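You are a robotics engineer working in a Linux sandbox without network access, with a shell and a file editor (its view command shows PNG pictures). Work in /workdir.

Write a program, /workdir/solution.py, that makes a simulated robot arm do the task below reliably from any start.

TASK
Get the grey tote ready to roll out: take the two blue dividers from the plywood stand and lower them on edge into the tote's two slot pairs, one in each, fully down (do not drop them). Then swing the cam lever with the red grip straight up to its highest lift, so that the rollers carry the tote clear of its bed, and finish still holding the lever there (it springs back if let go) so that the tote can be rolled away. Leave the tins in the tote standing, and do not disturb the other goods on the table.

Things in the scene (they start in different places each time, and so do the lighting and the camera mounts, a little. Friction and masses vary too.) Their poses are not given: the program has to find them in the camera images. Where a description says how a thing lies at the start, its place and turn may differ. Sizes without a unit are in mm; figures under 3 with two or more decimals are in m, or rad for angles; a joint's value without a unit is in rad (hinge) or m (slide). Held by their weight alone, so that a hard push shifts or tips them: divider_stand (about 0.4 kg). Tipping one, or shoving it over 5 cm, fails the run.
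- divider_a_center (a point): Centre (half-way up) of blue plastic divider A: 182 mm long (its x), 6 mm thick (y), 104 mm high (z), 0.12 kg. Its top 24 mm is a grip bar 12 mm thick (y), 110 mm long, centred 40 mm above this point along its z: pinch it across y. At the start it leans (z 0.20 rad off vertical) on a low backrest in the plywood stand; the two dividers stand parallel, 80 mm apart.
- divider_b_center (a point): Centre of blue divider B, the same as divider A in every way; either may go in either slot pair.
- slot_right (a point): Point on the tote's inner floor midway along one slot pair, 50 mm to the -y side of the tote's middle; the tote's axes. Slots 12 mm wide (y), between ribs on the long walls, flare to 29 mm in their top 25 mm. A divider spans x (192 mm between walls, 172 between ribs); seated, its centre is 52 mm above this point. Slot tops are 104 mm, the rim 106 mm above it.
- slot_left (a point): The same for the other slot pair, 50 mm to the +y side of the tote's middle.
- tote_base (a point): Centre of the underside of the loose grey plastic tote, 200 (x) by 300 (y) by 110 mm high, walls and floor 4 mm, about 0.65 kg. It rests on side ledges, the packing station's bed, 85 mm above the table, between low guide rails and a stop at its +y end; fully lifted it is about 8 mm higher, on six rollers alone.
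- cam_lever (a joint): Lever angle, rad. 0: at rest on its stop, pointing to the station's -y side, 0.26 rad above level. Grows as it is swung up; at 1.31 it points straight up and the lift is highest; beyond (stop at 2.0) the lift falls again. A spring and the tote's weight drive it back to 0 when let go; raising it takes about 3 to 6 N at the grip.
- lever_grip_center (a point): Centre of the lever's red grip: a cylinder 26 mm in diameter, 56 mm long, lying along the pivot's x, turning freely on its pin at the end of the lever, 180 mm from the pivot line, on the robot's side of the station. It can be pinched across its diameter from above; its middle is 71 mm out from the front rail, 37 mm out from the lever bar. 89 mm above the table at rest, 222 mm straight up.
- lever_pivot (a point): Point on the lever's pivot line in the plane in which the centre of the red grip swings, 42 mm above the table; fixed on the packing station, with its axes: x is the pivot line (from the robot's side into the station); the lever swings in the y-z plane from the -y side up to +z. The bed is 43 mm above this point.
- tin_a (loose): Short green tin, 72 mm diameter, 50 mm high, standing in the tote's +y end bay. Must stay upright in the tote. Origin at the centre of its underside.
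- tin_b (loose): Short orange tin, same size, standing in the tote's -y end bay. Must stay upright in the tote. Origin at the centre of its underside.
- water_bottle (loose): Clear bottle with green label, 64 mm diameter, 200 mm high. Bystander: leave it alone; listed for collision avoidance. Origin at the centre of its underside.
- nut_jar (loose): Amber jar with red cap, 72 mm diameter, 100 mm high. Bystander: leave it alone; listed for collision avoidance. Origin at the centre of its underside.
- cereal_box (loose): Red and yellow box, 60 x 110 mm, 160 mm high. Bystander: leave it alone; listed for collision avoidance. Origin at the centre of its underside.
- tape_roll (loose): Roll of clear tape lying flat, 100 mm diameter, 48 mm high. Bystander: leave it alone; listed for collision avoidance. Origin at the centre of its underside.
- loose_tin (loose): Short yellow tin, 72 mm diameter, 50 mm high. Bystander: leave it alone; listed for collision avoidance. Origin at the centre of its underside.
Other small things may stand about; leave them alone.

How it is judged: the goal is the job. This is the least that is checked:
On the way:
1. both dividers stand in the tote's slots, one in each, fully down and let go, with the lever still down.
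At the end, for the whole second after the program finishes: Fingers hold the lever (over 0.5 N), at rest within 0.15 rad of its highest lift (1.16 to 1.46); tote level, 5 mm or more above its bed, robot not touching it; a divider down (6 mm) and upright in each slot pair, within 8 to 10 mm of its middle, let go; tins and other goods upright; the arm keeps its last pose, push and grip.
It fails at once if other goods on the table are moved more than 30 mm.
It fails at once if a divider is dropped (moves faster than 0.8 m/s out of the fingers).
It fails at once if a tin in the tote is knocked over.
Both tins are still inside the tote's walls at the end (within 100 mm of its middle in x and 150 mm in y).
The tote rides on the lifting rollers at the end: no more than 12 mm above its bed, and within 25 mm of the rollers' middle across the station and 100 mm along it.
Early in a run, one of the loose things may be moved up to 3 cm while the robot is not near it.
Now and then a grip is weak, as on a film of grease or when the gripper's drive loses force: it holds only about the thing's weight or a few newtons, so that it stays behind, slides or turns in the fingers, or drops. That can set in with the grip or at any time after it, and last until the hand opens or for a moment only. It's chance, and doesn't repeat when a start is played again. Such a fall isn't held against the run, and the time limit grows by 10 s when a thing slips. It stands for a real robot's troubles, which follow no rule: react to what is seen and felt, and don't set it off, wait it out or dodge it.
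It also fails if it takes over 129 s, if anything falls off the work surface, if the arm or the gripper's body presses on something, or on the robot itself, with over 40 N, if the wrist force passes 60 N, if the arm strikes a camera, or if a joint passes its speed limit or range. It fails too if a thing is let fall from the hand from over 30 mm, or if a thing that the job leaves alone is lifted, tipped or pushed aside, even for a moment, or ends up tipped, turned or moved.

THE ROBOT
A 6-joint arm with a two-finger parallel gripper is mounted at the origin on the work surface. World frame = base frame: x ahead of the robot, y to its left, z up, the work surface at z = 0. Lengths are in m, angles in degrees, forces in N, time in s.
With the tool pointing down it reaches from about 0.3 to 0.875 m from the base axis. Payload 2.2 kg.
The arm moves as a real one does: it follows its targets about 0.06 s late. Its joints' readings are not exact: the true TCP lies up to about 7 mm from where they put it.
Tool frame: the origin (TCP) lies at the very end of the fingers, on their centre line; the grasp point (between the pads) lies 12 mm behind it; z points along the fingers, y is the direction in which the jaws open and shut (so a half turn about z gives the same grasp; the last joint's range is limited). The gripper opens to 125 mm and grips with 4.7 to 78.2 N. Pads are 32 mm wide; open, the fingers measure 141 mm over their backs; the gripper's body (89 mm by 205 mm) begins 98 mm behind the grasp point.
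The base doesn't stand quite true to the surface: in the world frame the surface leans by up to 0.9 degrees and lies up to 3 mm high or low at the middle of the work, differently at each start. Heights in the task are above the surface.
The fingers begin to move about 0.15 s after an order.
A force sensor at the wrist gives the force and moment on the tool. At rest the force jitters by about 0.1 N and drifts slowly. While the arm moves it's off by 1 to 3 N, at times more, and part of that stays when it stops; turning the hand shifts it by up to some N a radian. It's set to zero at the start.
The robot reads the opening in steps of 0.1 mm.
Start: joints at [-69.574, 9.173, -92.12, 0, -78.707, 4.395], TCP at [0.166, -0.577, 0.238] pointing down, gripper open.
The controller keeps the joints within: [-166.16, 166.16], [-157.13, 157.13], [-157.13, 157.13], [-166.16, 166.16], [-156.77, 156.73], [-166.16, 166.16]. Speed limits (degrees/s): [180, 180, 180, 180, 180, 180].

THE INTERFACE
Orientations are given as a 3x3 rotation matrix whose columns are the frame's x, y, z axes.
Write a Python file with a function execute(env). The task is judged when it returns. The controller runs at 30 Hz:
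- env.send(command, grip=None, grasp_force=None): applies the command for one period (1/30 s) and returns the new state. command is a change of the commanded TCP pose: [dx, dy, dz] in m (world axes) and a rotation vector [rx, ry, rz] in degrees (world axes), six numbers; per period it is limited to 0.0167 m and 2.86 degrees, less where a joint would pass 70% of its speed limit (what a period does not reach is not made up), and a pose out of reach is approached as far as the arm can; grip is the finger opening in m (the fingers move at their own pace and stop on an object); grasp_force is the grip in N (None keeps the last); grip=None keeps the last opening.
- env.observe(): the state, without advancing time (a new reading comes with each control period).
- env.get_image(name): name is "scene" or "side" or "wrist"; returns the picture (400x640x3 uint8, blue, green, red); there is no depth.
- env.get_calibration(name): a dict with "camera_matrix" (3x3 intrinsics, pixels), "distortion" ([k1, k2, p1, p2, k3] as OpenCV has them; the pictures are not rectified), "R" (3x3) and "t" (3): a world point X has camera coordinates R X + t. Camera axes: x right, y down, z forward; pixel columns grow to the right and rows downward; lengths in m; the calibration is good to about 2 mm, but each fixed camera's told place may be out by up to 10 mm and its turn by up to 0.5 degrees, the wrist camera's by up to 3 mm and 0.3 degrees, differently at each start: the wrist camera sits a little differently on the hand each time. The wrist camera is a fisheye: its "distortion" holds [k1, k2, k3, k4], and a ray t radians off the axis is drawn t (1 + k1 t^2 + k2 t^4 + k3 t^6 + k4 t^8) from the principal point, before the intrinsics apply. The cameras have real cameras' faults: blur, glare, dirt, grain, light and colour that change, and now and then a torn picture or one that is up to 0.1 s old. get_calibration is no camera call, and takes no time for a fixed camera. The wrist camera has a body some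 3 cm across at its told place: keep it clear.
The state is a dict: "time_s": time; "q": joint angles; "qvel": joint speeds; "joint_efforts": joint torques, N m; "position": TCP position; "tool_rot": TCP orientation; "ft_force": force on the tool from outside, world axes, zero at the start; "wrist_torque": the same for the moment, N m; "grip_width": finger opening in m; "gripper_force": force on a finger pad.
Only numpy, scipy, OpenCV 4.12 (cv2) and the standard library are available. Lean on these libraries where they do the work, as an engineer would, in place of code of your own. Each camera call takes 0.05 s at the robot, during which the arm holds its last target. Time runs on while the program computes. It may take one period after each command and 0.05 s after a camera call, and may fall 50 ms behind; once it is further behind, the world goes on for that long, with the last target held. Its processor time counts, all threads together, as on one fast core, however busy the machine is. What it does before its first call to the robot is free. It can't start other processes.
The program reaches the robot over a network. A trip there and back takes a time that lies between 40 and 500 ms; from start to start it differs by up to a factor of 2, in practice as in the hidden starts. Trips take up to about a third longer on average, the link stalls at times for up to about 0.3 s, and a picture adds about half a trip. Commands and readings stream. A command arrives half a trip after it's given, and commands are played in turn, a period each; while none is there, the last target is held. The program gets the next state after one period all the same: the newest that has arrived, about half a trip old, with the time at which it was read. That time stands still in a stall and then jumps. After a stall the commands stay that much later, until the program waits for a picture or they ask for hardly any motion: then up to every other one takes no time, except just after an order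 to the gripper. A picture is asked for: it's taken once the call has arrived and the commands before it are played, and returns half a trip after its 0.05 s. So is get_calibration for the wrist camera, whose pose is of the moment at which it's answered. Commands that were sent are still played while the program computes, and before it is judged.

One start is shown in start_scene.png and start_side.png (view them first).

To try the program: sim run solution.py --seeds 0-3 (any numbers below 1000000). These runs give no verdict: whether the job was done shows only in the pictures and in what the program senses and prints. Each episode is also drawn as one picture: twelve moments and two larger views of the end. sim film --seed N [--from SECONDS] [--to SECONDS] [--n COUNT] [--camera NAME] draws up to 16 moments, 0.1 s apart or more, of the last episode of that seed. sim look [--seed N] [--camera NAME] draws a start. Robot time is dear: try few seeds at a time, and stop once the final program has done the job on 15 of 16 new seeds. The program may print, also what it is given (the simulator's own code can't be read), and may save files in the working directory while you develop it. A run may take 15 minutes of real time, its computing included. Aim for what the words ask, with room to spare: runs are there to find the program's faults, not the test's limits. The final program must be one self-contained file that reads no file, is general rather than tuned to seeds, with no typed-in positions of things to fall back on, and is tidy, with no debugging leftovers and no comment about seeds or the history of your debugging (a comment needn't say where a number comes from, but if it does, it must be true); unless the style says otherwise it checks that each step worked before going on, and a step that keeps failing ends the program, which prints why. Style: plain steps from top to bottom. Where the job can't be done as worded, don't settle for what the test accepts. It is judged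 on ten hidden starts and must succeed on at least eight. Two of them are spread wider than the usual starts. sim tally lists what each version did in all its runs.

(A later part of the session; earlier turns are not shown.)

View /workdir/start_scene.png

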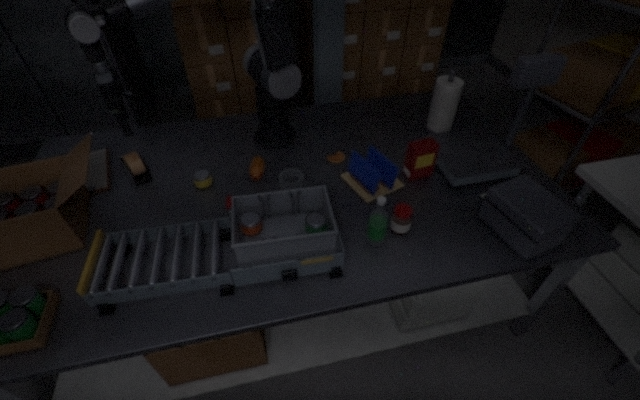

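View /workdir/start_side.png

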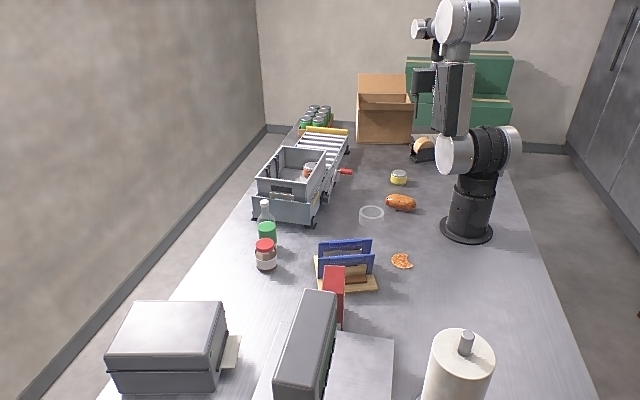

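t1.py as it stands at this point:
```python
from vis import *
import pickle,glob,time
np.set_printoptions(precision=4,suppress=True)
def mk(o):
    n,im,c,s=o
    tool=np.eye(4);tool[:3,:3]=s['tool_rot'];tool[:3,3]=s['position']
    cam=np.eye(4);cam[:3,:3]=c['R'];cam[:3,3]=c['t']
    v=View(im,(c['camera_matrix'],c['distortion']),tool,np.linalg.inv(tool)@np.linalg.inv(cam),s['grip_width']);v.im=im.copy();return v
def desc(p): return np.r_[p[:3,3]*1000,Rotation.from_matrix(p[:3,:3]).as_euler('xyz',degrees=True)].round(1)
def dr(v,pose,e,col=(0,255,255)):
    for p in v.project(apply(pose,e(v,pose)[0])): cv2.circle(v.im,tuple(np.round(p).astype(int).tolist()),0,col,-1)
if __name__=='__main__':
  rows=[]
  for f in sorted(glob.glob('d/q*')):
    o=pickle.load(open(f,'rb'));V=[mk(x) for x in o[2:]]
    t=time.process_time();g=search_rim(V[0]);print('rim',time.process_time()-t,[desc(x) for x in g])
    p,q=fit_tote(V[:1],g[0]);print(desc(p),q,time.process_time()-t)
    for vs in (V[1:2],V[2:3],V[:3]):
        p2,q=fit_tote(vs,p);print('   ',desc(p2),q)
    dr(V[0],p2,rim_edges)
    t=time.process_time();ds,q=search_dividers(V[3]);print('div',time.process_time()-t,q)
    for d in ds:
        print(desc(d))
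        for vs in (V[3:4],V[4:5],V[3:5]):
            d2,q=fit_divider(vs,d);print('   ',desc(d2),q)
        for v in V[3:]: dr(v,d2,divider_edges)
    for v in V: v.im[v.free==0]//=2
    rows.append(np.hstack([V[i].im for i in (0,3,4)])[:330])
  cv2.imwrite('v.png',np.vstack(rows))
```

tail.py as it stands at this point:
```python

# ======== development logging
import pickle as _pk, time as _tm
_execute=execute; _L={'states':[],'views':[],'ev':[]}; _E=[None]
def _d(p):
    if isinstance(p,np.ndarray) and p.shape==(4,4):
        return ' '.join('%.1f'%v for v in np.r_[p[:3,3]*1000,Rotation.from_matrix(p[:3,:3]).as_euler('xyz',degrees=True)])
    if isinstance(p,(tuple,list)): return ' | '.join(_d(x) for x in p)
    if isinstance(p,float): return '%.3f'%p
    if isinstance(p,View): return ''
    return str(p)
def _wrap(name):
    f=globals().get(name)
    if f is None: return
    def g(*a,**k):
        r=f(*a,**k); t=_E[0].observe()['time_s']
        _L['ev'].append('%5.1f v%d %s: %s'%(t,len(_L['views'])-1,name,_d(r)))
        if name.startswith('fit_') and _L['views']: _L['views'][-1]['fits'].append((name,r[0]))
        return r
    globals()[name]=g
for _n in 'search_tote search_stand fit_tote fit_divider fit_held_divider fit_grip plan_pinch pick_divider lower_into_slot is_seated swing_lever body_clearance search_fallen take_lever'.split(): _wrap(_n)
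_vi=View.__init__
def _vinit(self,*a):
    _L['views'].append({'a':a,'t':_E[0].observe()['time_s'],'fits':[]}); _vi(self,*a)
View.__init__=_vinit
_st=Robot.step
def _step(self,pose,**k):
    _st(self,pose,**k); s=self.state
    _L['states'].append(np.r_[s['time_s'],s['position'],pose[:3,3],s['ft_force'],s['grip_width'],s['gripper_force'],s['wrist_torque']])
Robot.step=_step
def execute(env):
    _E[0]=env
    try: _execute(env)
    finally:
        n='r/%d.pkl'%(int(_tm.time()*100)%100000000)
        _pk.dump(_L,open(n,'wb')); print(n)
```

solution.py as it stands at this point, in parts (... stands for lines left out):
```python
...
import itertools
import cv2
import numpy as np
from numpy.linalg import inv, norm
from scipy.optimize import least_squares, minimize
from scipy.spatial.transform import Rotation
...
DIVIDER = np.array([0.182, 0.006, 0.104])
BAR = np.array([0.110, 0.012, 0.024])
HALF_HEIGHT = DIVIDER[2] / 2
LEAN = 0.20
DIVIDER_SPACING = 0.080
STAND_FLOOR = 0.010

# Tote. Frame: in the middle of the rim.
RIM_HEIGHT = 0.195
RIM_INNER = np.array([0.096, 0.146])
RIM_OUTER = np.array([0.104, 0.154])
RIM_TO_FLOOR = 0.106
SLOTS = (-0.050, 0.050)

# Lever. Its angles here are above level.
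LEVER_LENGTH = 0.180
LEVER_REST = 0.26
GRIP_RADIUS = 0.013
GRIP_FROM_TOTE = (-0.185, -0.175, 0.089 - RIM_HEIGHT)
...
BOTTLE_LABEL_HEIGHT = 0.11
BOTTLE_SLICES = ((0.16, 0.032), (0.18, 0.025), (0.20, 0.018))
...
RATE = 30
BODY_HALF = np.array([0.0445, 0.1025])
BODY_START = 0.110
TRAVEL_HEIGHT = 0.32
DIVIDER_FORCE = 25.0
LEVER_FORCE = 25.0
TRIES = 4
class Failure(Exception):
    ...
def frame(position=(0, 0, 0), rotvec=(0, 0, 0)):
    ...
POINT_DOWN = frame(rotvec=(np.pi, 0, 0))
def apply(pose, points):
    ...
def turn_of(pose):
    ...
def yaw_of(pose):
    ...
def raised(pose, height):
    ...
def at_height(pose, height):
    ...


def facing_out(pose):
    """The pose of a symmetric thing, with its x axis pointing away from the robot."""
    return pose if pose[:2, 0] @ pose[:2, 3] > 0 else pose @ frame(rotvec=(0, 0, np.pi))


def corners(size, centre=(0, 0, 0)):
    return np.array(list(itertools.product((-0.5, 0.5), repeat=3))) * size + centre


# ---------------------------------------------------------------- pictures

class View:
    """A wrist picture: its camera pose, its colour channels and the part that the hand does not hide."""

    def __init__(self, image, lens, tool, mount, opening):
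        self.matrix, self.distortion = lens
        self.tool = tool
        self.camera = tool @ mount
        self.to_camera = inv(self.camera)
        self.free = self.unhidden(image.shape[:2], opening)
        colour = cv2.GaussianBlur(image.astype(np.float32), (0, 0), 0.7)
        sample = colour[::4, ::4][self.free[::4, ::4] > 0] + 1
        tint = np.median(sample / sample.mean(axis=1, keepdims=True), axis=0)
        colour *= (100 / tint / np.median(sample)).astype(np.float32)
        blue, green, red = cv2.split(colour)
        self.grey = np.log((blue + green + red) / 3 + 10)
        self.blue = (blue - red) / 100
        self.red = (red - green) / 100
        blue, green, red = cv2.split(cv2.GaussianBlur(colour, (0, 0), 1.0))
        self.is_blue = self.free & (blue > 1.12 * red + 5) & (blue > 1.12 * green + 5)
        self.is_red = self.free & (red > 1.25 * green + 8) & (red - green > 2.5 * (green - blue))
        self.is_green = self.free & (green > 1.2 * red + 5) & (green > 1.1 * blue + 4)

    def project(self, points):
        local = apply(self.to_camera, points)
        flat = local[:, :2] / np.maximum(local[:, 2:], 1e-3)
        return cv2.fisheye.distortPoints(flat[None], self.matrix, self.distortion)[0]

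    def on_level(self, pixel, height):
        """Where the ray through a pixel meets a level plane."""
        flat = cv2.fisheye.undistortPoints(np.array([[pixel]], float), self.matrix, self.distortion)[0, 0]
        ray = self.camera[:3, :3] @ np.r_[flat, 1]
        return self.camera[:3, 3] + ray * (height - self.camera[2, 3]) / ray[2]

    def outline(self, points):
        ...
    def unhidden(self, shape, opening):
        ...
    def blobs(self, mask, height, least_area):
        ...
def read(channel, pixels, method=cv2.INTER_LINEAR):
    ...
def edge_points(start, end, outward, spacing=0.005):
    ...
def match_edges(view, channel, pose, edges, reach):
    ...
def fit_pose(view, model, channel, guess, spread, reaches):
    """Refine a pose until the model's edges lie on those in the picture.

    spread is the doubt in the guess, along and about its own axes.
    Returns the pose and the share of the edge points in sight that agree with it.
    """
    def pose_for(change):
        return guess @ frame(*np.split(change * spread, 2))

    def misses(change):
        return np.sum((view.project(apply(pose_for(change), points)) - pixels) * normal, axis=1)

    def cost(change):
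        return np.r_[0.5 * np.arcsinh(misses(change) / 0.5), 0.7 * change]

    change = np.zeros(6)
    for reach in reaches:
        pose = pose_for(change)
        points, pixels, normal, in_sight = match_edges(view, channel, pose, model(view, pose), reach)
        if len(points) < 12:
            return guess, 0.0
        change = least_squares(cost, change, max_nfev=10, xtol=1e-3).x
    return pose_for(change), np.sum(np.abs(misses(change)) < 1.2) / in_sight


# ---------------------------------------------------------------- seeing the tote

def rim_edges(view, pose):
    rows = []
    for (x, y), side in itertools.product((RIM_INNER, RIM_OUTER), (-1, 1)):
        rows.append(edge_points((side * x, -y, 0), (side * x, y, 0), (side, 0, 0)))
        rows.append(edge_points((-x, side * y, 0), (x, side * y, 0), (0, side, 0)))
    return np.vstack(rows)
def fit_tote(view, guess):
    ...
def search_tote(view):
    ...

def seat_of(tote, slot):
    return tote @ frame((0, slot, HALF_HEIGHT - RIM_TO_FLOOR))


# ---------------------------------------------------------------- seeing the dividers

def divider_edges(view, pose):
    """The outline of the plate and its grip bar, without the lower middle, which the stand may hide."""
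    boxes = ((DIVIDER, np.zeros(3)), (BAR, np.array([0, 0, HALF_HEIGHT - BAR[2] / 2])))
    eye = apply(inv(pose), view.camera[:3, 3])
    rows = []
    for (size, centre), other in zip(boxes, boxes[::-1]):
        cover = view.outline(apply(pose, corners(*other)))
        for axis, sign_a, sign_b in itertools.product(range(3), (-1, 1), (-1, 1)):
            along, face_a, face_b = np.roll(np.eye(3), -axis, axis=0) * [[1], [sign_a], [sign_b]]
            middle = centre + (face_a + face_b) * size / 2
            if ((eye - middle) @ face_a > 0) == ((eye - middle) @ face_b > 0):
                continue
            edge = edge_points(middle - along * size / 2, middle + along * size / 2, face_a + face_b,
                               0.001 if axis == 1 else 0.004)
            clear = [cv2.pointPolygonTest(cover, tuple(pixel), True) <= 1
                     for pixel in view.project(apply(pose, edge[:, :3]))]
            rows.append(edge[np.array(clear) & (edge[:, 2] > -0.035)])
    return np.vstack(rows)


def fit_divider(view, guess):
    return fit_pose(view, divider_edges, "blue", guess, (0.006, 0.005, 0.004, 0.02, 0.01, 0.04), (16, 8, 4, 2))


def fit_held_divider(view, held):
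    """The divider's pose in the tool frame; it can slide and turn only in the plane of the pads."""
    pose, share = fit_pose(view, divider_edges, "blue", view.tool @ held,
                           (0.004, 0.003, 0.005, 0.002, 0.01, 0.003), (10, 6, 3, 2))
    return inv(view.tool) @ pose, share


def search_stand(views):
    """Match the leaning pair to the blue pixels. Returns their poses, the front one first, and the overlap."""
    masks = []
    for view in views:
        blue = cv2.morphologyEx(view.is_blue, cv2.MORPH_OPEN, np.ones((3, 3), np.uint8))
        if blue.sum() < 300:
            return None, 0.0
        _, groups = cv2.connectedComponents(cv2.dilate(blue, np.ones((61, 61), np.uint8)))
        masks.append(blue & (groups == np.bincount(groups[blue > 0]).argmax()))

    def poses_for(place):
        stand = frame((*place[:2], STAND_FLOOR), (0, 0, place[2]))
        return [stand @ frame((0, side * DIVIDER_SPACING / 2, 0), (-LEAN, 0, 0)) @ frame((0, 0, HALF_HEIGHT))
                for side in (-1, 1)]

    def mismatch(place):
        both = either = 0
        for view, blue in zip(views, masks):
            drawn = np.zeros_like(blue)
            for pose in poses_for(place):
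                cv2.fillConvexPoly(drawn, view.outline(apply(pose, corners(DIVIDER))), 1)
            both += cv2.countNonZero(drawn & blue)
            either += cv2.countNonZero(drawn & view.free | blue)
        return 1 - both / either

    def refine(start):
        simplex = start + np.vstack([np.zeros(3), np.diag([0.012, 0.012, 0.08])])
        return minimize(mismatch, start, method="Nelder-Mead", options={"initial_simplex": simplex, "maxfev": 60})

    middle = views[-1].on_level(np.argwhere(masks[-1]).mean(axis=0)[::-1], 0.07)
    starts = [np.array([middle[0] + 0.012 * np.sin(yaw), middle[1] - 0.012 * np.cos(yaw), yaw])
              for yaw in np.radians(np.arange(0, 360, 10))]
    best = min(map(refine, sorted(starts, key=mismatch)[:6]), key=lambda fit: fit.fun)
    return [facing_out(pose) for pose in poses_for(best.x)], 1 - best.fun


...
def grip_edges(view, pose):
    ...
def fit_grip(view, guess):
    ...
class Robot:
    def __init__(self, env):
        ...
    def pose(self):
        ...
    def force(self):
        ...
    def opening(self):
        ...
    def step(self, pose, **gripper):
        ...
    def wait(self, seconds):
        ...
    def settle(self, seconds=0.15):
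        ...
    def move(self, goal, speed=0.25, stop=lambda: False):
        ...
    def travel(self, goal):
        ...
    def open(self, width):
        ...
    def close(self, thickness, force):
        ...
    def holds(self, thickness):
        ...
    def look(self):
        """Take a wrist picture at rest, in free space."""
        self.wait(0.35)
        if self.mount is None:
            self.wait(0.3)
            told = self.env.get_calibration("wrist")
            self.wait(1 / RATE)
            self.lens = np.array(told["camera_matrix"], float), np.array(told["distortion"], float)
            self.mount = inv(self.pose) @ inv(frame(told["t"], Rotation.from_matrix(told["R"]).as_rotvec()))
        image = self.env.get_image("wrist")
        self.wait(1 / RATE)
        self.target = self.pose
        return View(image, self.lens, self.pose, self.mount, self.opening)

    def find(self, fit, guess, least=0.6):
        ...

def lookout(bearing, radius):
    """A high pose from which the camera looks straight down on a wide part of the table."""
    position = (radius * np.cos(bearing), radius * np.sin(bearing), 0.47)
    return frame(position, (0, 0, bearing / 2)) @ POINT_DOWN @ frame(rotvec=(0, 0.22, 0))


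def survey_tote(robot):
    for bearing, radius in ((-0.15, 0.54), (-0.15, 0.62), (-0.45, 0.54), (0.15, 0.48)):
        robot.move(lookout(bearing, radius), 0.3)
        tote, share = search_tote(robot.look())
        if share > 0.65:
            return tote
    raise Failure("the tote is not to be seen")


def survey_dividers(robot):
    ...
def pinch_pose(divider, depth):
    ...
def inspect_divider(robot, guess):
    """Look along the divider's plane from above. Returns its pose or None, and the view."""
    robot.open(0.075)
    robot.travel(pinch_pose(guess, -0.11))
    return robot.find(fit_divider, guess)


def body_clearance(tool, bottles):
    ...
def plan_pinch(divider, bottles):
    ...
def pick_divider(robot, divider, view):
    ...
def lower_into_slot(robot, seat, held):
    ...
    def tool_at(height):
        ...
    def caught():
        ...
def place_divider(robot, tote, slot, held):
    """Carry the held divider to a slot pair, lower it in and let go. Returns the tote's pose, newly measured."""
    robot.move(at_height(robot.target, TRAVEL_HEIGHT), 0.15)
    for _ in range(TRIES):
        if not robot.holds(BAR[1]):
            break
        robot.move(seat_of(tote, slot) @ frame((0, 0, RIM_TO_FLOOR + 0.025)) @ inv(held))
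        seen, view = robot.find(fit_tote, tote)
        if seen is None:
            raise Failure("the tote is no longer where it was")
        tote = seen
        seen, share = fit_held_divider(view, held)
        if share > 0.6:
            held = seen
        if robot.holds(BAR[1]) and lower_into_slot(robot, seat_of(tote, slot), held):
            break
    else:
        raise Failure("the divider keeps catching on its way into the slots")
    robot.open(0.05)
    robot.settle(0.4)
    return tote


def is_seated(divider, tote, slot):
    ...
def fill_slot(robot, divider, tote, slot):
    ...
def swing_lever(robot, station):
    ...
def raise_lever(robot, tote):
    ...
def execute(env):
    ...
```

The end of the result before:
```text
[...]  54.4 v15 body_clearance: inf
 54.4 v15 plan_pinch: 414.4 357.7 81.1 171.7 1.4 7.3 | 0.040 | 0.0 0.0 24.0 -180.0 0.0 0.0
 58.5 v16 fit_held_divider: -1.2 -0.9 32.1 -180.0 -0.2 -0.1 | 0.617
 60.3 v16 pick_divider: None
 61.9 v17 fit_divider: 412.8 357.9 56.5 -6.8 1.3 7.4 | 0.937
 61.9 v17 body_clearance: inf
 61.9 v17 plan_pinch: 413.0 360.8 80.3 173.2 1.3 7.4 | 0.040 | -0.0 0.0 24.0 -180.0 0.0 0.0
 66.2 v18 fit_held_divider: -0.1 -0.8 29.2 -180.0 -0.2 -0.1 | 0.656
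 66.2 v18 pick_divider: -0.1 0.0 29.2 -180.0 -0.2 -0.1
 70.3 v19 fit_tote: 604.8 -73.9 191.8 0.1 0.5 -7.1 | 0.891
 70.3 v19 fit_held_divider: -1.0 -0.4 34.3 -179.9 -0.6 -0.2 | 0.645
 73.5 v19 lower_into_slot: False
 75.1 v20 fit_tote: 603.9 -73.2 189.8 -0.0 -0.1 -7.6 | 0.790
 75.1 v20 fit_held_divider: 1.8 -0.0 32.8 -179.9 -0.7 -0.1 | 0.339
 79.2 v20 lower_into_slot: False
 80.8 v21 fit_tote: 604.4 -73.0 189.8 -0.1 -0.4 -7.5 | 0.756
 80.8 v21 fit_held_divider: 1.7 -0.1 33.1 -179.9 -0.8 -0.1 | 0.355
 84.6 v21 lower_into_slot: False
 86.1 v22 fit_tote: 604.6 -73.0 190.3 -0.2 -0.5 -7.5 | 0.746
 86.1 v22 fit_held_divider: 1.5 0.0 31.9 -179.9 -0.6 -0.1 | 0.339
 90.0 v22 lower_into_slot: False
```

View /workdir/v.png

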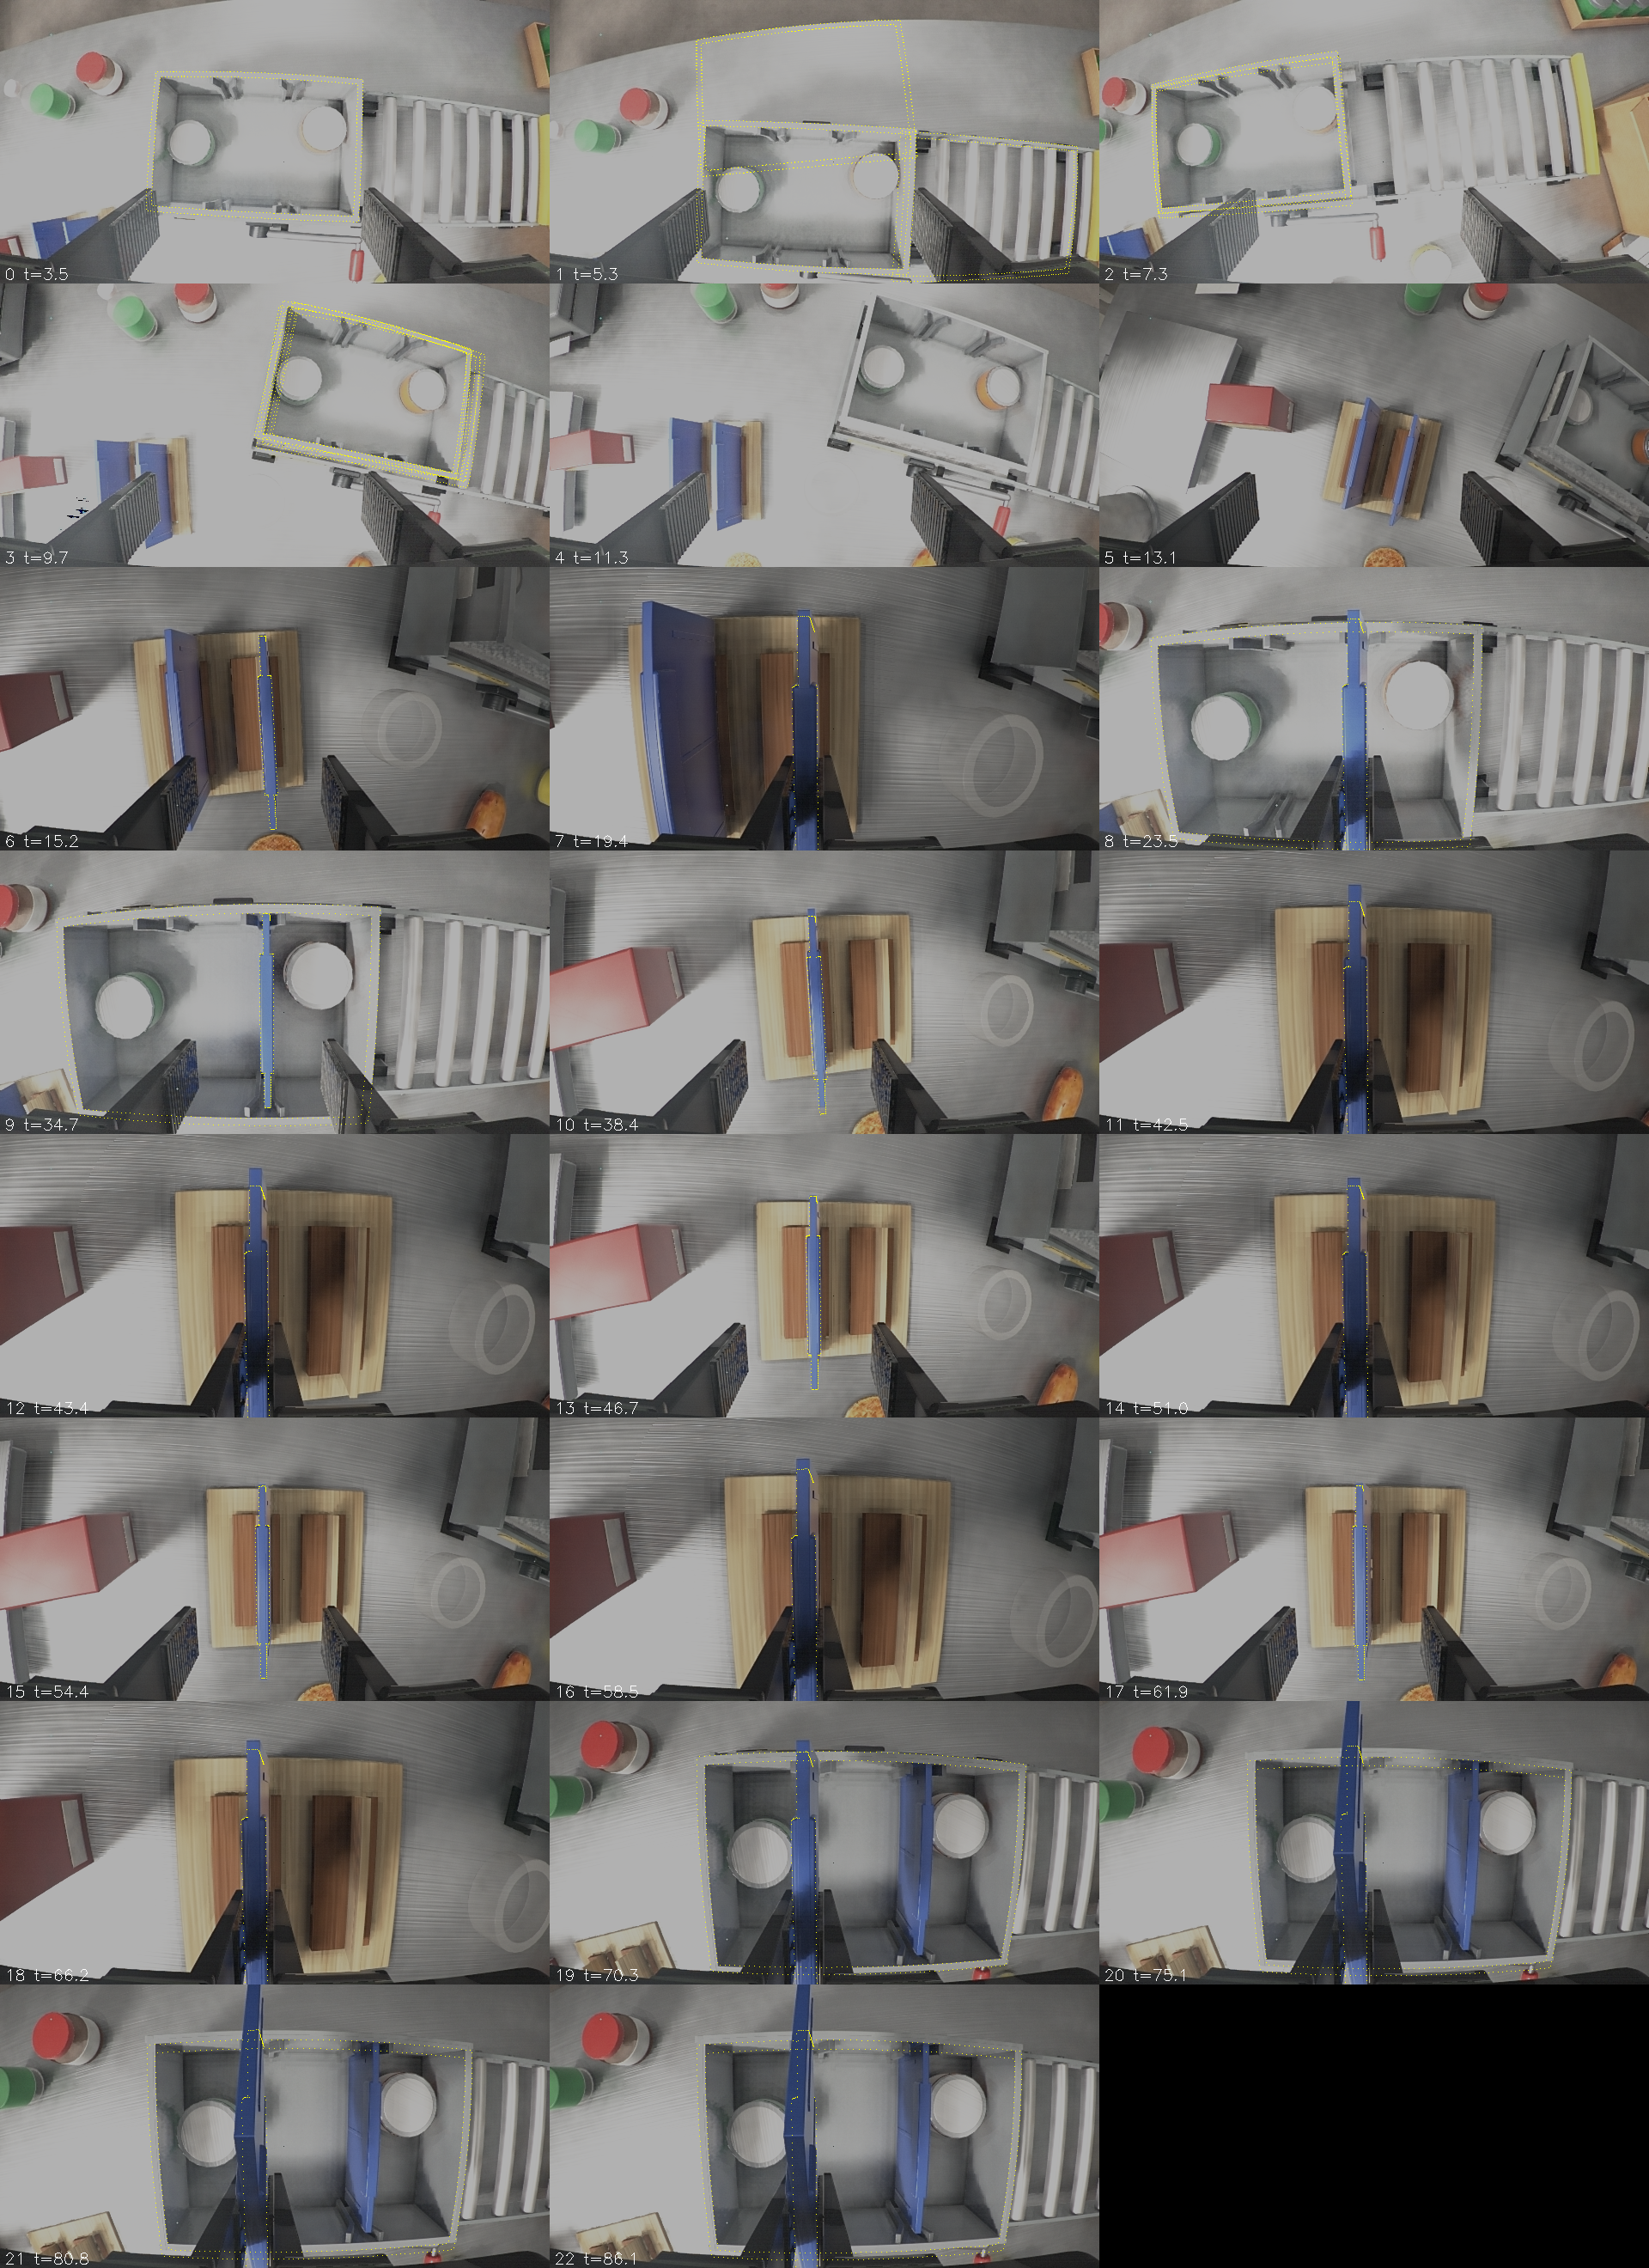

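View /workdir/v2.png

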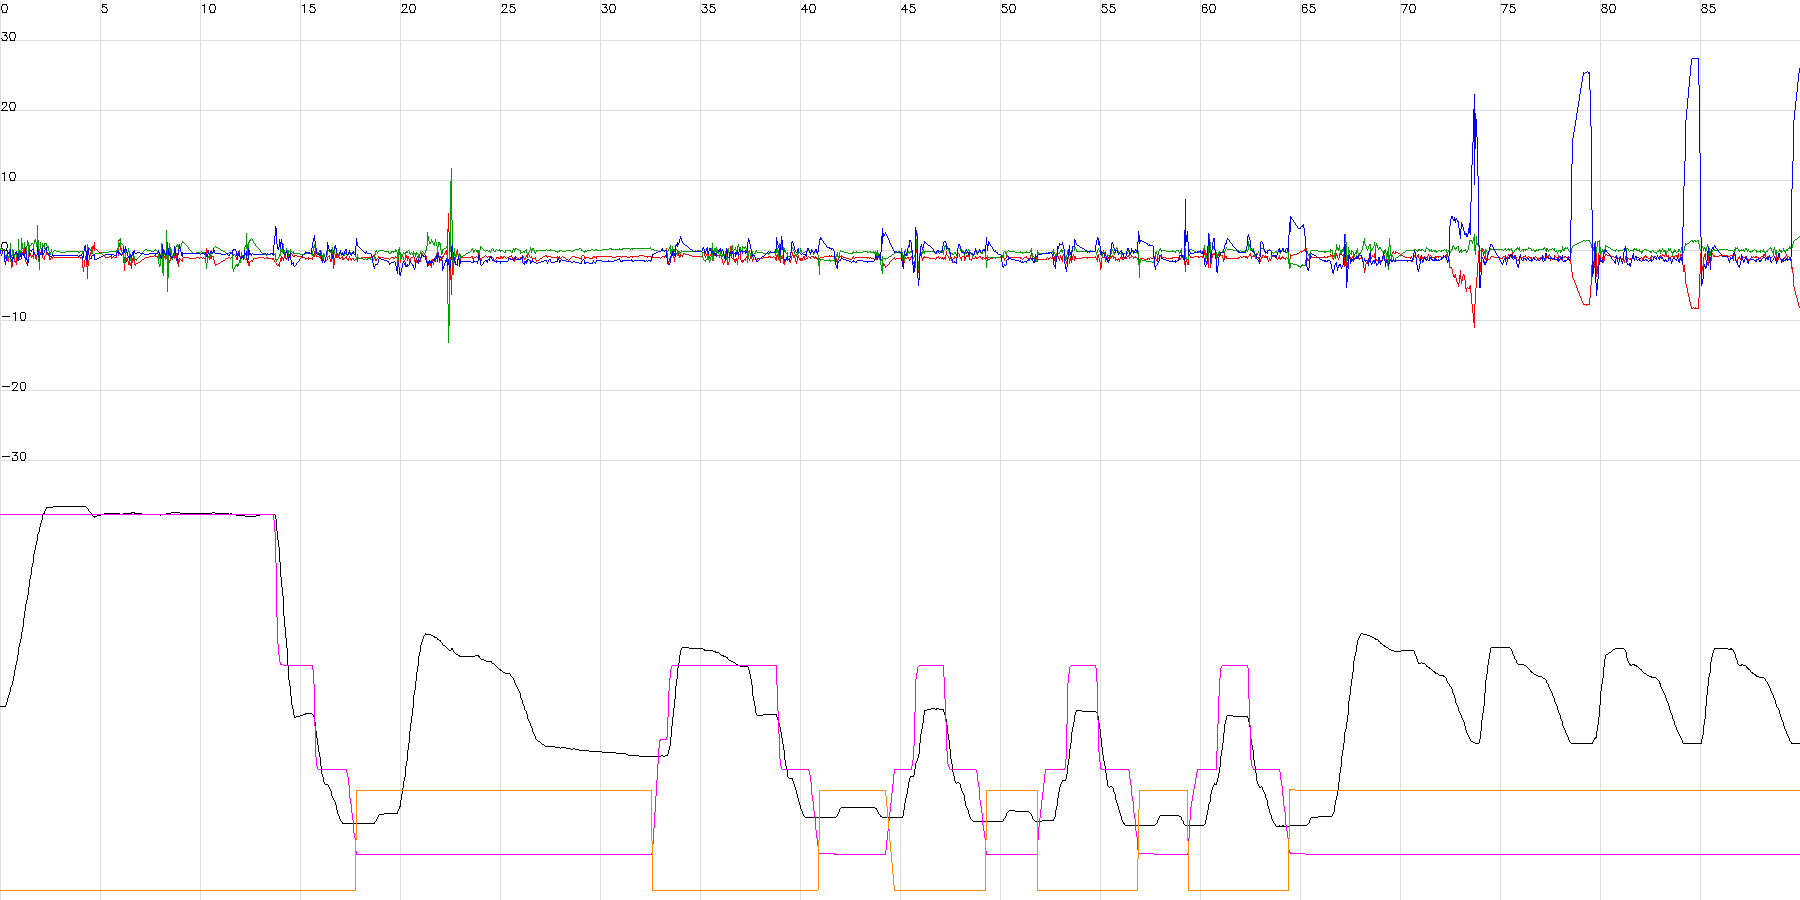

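```bash
cd /workdir; cat > z.py <<'E'
import sys,pickle,glob,numpy as np,cv2
import solution as S
L=pickle.load(open(sys.argv[1],'rb'));ims=[]
for i in map(int,sys.argv[2].split(',')):
    v=L['views'][i];V=S.View(*v['a']);f=5
    im=cv2.resize(cv2.convertScaleAbs(v['a'][0],alpha=1.4),None,fx=f,fy=f,interpolation=cv2.INTER_CUBIC)
    b=cv2.resize(cv2.cvtColor(np.clip(V.blue*100+100,0,255).astype(np.uint8),8),None,fx=f,fy=f,interpolation=cv2.INTER_CUBIC)
    for n,p in v['fits']:
        if 'divider' not in n: continue
        if 'held' in n:p=V.tool@p
        for q in V.project(S.apply(p,S.divider_edges(V,p)[:,:3])): cv2.circle(im,tuple(np.round((q+.5)*f-.5).astype(int).tolist()),1,(0,255,255),-1)
    ims+=[im[20*f:320*f,275*f:325*f],b[20*f:320*f,275*f:325*f]]
cv2.imwrite('v.png',np.hstack(ims))
E
python3 z.py r/21905211.pkl 7,10,11,19
```

View /workdir/v.png

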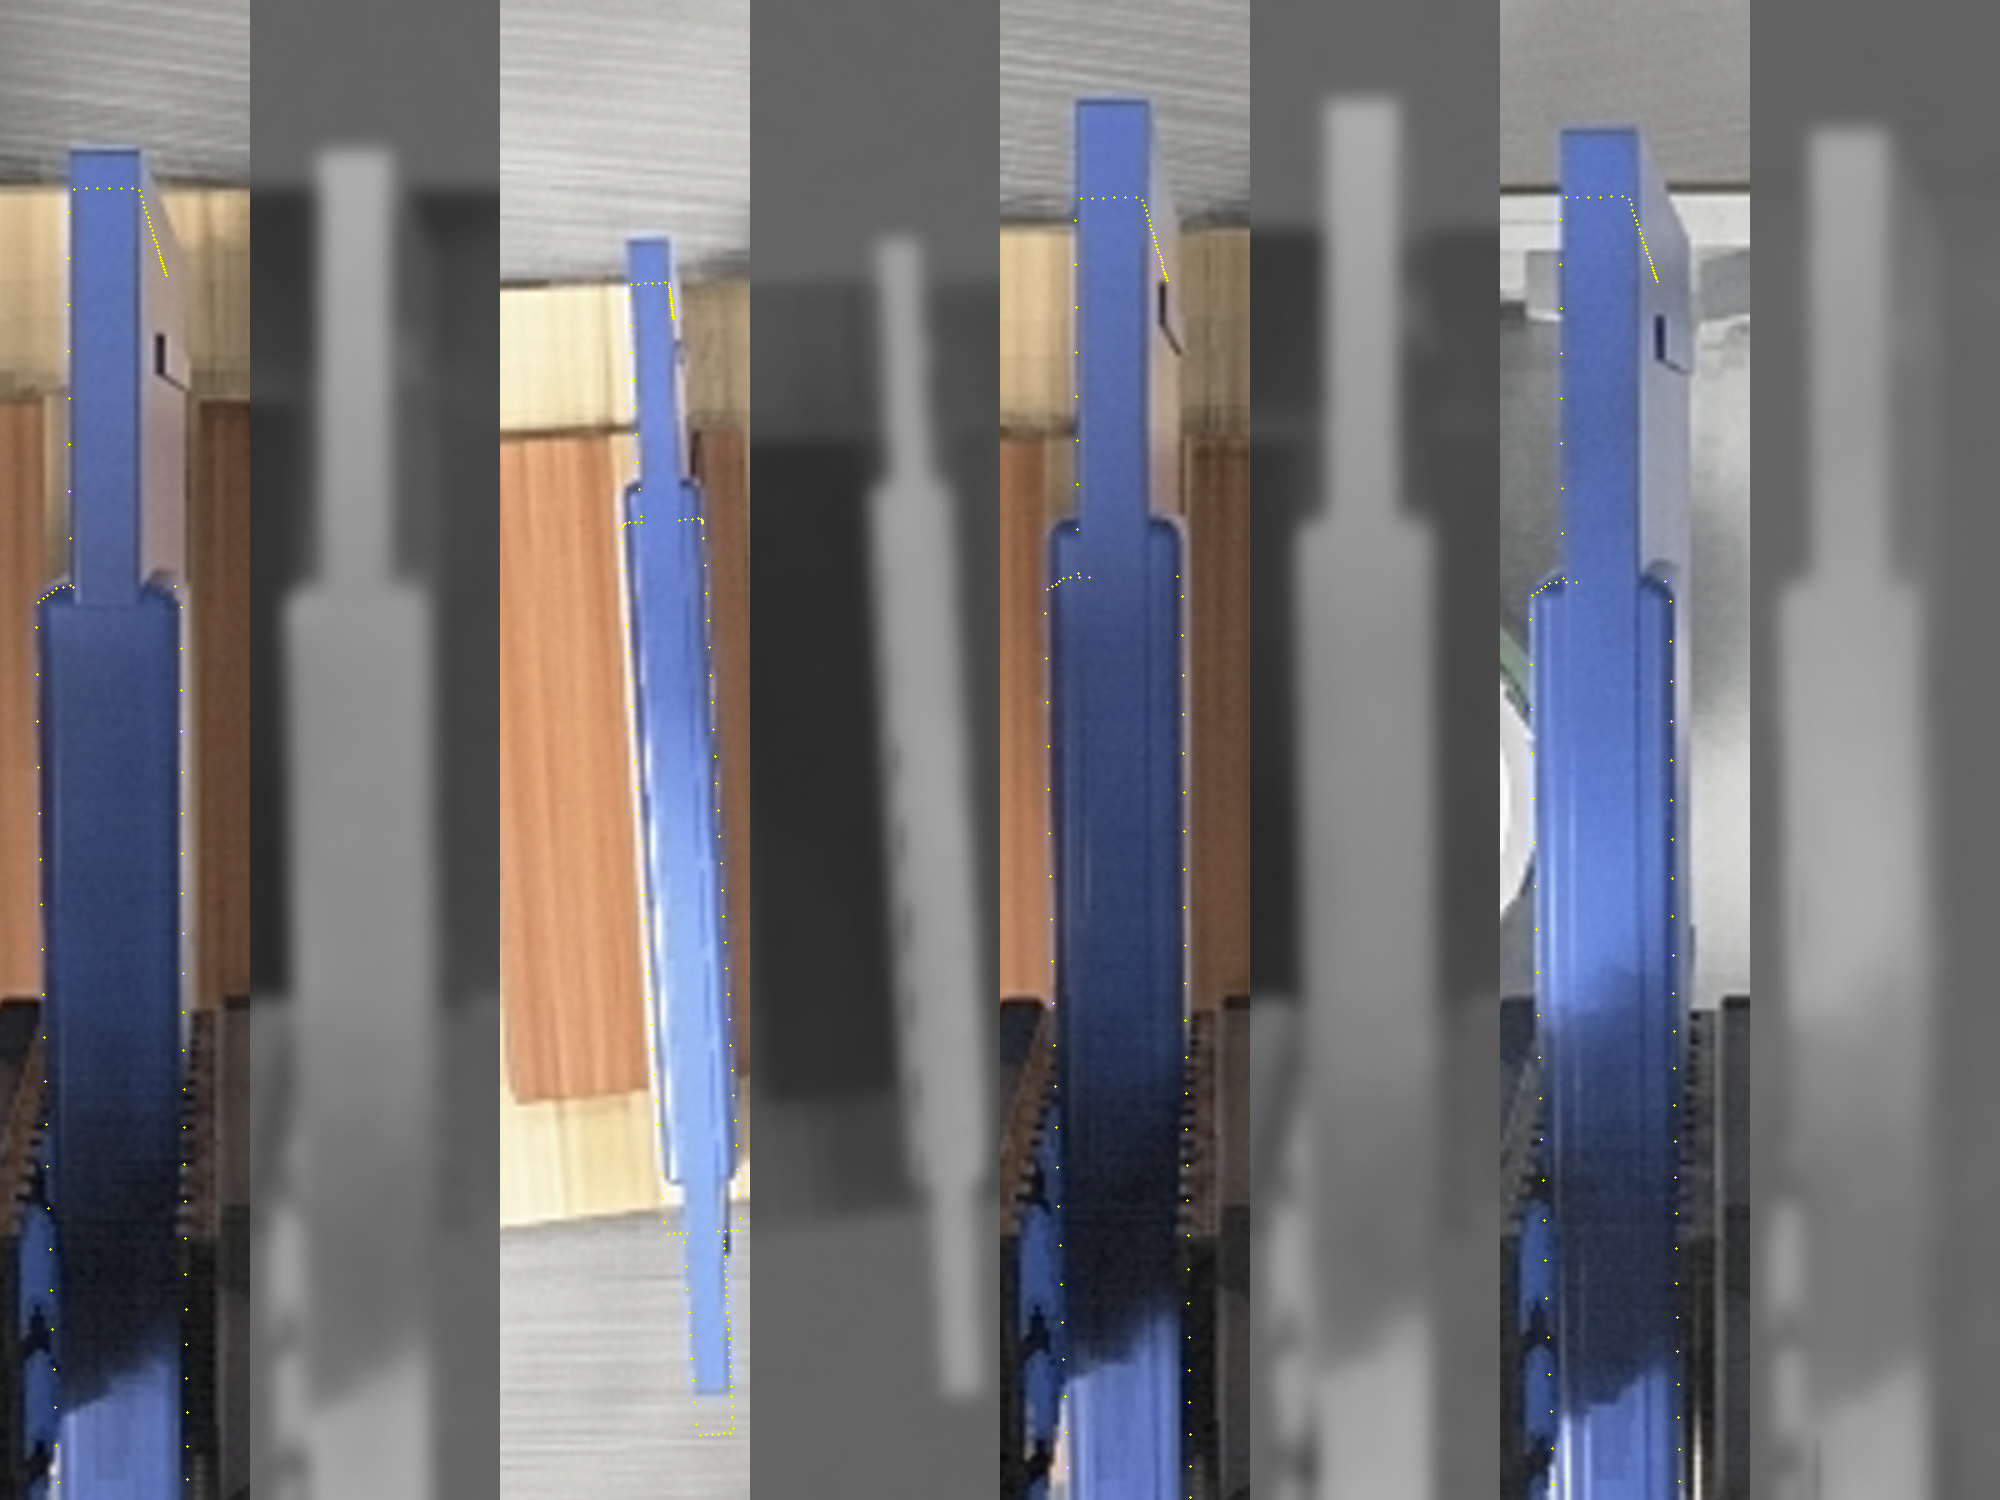

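```bash
cd /workdir; python3 - <<'E'
import re
s=open('solution.py').read()
def between(a,b,new):
    global s
    i=s.index(a);j=s.index(b,i);s=s[:i]+new+s[j:]
def rep(a,b):
    global s
    assert s.count(a)==1,a
    s=s.replace(a,b)
between('class View:','    def on_level','''class View:
    """A picture with its camera's pose, its colour channels and the part that is free of the hand."""

    def __init__(self, image, lens, camera, tool=None, opening=None):
        self.matrix, self.distortion = lens
        self.camera, self.to_camera, self.tool = camera, inv(camera), tool
        self.free = np.ones(image.shape[:2], np.uint8) if tool is None else self.unhidden(image.shape[:2], opening)
        colour = cv2.GaussianBlur(image.astype(np.float32), (0, 0), 0.7)
        sample = colour[::4, ::4][self.free[::4, ::4] > 0] + 1
        tint = np.median(sample / sample.mean(axis=1, keepdims=True), axis=0)
        colour *= (100 / tint / np.median(sample)).astype(np.float32)
        blue, green, red = cv2.split(colour)
        self.grey = np.log((blue + green + red) / 3 + 10)
        self.blue = (blue - red) / 100
        self.red = (red - green) / 100
        blue, green, red = cv2.split(cv2.GaussianBlur(colour, (0, 0), 1.0))
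        self.is_blue = self.free & (blue > 1.12 * red + 5) & (blue > 1.12 * green + 5)
        self.is_red = self.free & (red > 1.25 * green + 8) & (red - green > 2.5 * (green - blue))
        self.is_green = self.free & (green > 1.2 * red + 5) & (green > 1.1 * blue + 4)

    def project(self, points):
        local = apply(self.to_camera, points)
        local[:, 2] = local[:, 2].clip(1e-3)
        if self.tool is None:
            return cv2.projectPoints(local, np.zeros(3), np.zeros(3), self.matrix, self.distortion)[0][:, 0]
        return cv2.fisheye.distortPoints((local[:, :2] / local[:, 2:])[None], self.matrix, self.distortion)[0]

''')
rep('"""Where the ray through a pixel meets','"""Where the wrist camera\'s ray through a pixel meets')
between('    def cost(change):','# ---------------------------------------------------------------- seeing the tote','''    def cost(change):
        tolerance = reach / 4
        return np.r_[tolerance * np.arcsinh(misses(change) / tolerance), 0.7 * change]

    change = np.zeros(6)
    for reach in reaches:
        pose = pose_for(change)
        points, pixels, normal, in_sight = match_edges(view, channel, pose, model(view, pose), reach)
        if len(points) < 12:
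            return guess, 0.0
        change = least_squares(cost, change, max_nfev=15, xtol=1e-3).x
    # Glare can wipe an edge out, so a missing edge counts less against the pose than a misplaced one.
    return pose_for(change), np.sum(np.abs(misses(change)) < 1.2) / (len(points) + 0.4 * (in_sight - len(points)))


''')
rep('Returns the pose and the share of the edge points in sight that agree with it.','Returns the pose and the share of the edge points that agree with it.')
between('def divider_edges','def search_stand','''def top_edges(view, pose):
    """The outline of the top face with its grip bar. The sides are no use from above: they mirror their surroundings."""
    (end, plate, top), (shoulder, bar, _) = DIVIDER / 2, BAR / 2
    rows = []
    for a in (-1, 1):
        rows.append(edge_points((a * end, -0.002, top), (a * end, 0.002, top), (a, 0, 0), 0.0002))
        rows.append(edge_points((-0.05, a * bar, top), (0.05, a * bar, top), (0, a, 0)))
        for b in (-1, 1):
            rows.append(edge_points((a * 0.06, b * plate, top), (a * 0.088, b * plate, top), (0, b, 0), 0.004))
            rows.append(edge_points((a * shoulder, b * 0.004, top), (a * shoulder, b * 0.005, top), (a, 0, 0), 0.0002))
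    return np.vstack(rows)


def face_edges(view, pose):
    """The outline of the broad face, without the part under the fingers."""
    end, _, top = DIVIDER / 2
    rows = [edge_points((-0.08, 0, -top), (0.08, 0, -top), (0, 0, -1))]
    for a in (-1, 1):
        rows.append(edge_points((a * end, 0, -0.04), (a * end, 0, 0.04), (a, 0, 0)))
        rows.append(edge_points((a * 0.03, 0, top), (a * 0.08, 0, top), (0, 0, 1)))
    return np.vstack(rows)


def fit_divider(view, guess):
    """The pose from above. This does not show the lean, which stays as guessed."""
    return fit_pose(view, top_edges, "blue", guess, (0.01, 0.01, 0.005, 0.0001, 0.003, 0.05), (16, 16, 8, 4, 2))


def fit_held_divider(view, held):
    """Where the divider sits in the tool frame. Its turn in the pads stays as given."""
    pose, share = fit_pose(view, top_edges, "blue", view.tool @ held,
                           (0.005, 0.003, 0.008, 0.0001, 0.0001, 0.005), (16, 12, 6, 3, 2))
    return inv(view.tool) @ pose, share


def fit_turn_in_pads(side_view, divider):
    """How far the divider is turned about its own y axis from the given pose, and how well that fits."""
    pose, share = fit_pose(side_view, face_edges, "blue", divider,
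                           (0.02, 0.02, 0.02, 0.001, 0.3, 0.001), (12, 12, 8, 4, 3, 2))
    return turn_of(inv(divider) @ pose)[1], share


''')
rep('''def corners(''','''def told_camera(calibration):
    """The lens and the camera's pose in a calibration."""
    lens = np.array(calibration["camera_matrix"], float), np.array(calibration["distortion"], float)
    return lens, inv(frame(calibration["t"], Rotation.from_matrix(calibration["R"]).as_rotvec()))


def corners(''')
between('            told = self.env','    def find','''            self.lens, camera = told_camera(self.env.get_calibration("wrist"))
            self.wait(1 / RATE)
            self.mount = inv(self.pose) @ camera
        image = self.env.get_image("wrist")
        self.wait(1 / RATE)
        self.target = self.pose
        return View(image, self.lens, self.pose @ self.mount, self.pose, self.opening)

    def look_from_side(self):
        return View(self.env.get_image("side"), *told_camera(self.env.get_calibration("side")))

''')
rep('least=0.6','least=0.75')
rep('SLOTS = (-0.050, 0.050)','SLOTS = (0.050, -0.050)')
rep('''def survey_tote(robot):
''','''def survey_tote(robot):
    robot.open(0.01)
''')
rep('if share > 0.65:','if share > 0.72:')
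rep('''        seen, share = fit_held_divider(view, held)
        if share > 0.6:
''','''        turn, share = fit_turn_in_pads(robot.look_from_side(), robot.pose @ held)
        if share > 0.7 and abs(turn) > 0.03:
            held = frame((0, 0, -0.012), (0, -turn, 0)) @ frame((0, 0, 0.012)) @ held
        seen, share = fit_held_divider(view, held)
        if share > 0.75:
''')
rep('robot.find(fit_tote, tote)','robot.find(fit_tote, tote, 0.6)')
open('solution.py','w').write(s)
t=open('tail.py').read().replace("search_fallen","search_fallen fit_turn_in_pads").replace("if name.startswith('fit_') and","if name.startswith('fit_') and 'turn' not in name and")
open('tail.py','w').write(t)
E
sed -i 's/S.divider_edges/S.top_edges/' an.py z.py
cat > t4.py <<'E'
from solution import *
from t1 import desc
import pickle
L=pickle.load(open('r/21905211.pkl','rb'))
for i,v in enumerate(L['views']):
    im,lens,tool,mount,op=v['a'];V=View(im,lens,tool@mount,tool,op)
    if i<4: p,q=search_tote(V);print(i,desc(p),q);continue
    for n,p in v['fits']:
        if 'held' in n: p=frame((0,0,.024))@POINT_DOWN
        if n=='fit_divider' and p[2,3]<.1: p=frame(p[:3,3],(0,0,yaw_of(p)))@frame(rotvec=(-.2,0,0))
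        p,q=globals()[n](V,p);print(i,n,desc(p),round(q,2))
E
python3 t4.py
```

```text
0 [603.2 -72.7 190.6   0.2   0.2  -7. ] 0.8006042296072508
1 [602.4 -73.4 191.3  -0.    0.   -7. ] 0.7731958762886597
2 [601.4 -70.8 192.4   0.3   0.1  -7.1] 0.723583460949464
3 [605.4 -73.6 188.7  -0.1   0.5  -7.1] 0.824211204121056
6 fit_divider [416.9 270.3  61.8 -11.5   0.    7.2] 1.0
7 fit_held_divider [   1.4    1.1   18.7 -180.     0.    -0.2] 1.0
8 fit_tote [603.  -73.1 193.2  -0.    0.5  -7.1] 0.8
8 fit_held_divider [  1.4   0.5  18.6 180.    0.   -0. ] 1.0
9 fit_divider [ 600.9 -126.1  136.8    0.3    0.8   -6.8] 0.91
9 fit_tote [603.1 -72.6 193.3  -0.1   0.4  -7. ] 0.82
10 fit_divider [417.7 351.7  66.  -11.5  -0.    7.2] 0.92
11 fit_held_divider [   6.7    0.9   24.7 -180.     0.    -0.2] 1.0
12 fit_held_divider [   6.8    0.9   25.2 -180.     0.    -0.1] 1.0
13 fit_divider [416.8 351.7  65.4 -11.5   0.1   7.3] 0.92
14 fit_held_divider [  1.2   0.7  20.4 180.    0.   -0.1] 1.0
15 fit_divider [417.  352.1  61.1 -11.5   0.    7.5] 1.0
16 fit_held_divider [  1.7   0.5  14.4 180.    0.   -0.1] 1.0
17 fit_divider [416.3 354.7  61.7 -11.5  -0.    7.5] 1.0
18 fit_held_divider [   2.5    0.5   14.2 -180.     0.    -0.1] 1.0
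19 fit_tote [604.8 -73.9 191.9   0.1   0.5  -7.1] 0.93
19 fit_held_divider [  2.1   1.   11.9 180.    0.    0.1] 0.92
20 fit_tote [603.8 -73.1 189.7  -0.1  -0.3  -7.6] 0.87
20 fit_held_divider [  -0.1   -0.5    4.6 -180.     0.     0.2] 0.26
21 fit_tote [604.4 -72.9 189.7  -0.2  -0.5  -7.5] 0.82
21 fit_held_divider [  -0.1    0.1    0.7 -180.     0.     0.1] 0.25
22 fit_tote [604.5 -73.  190.2  -0.2  -0.5  -7.5] 0.81
22 fit_held_divider [   1.2   -0.5    5.8 -180.     0.     0.1] 0.29
```

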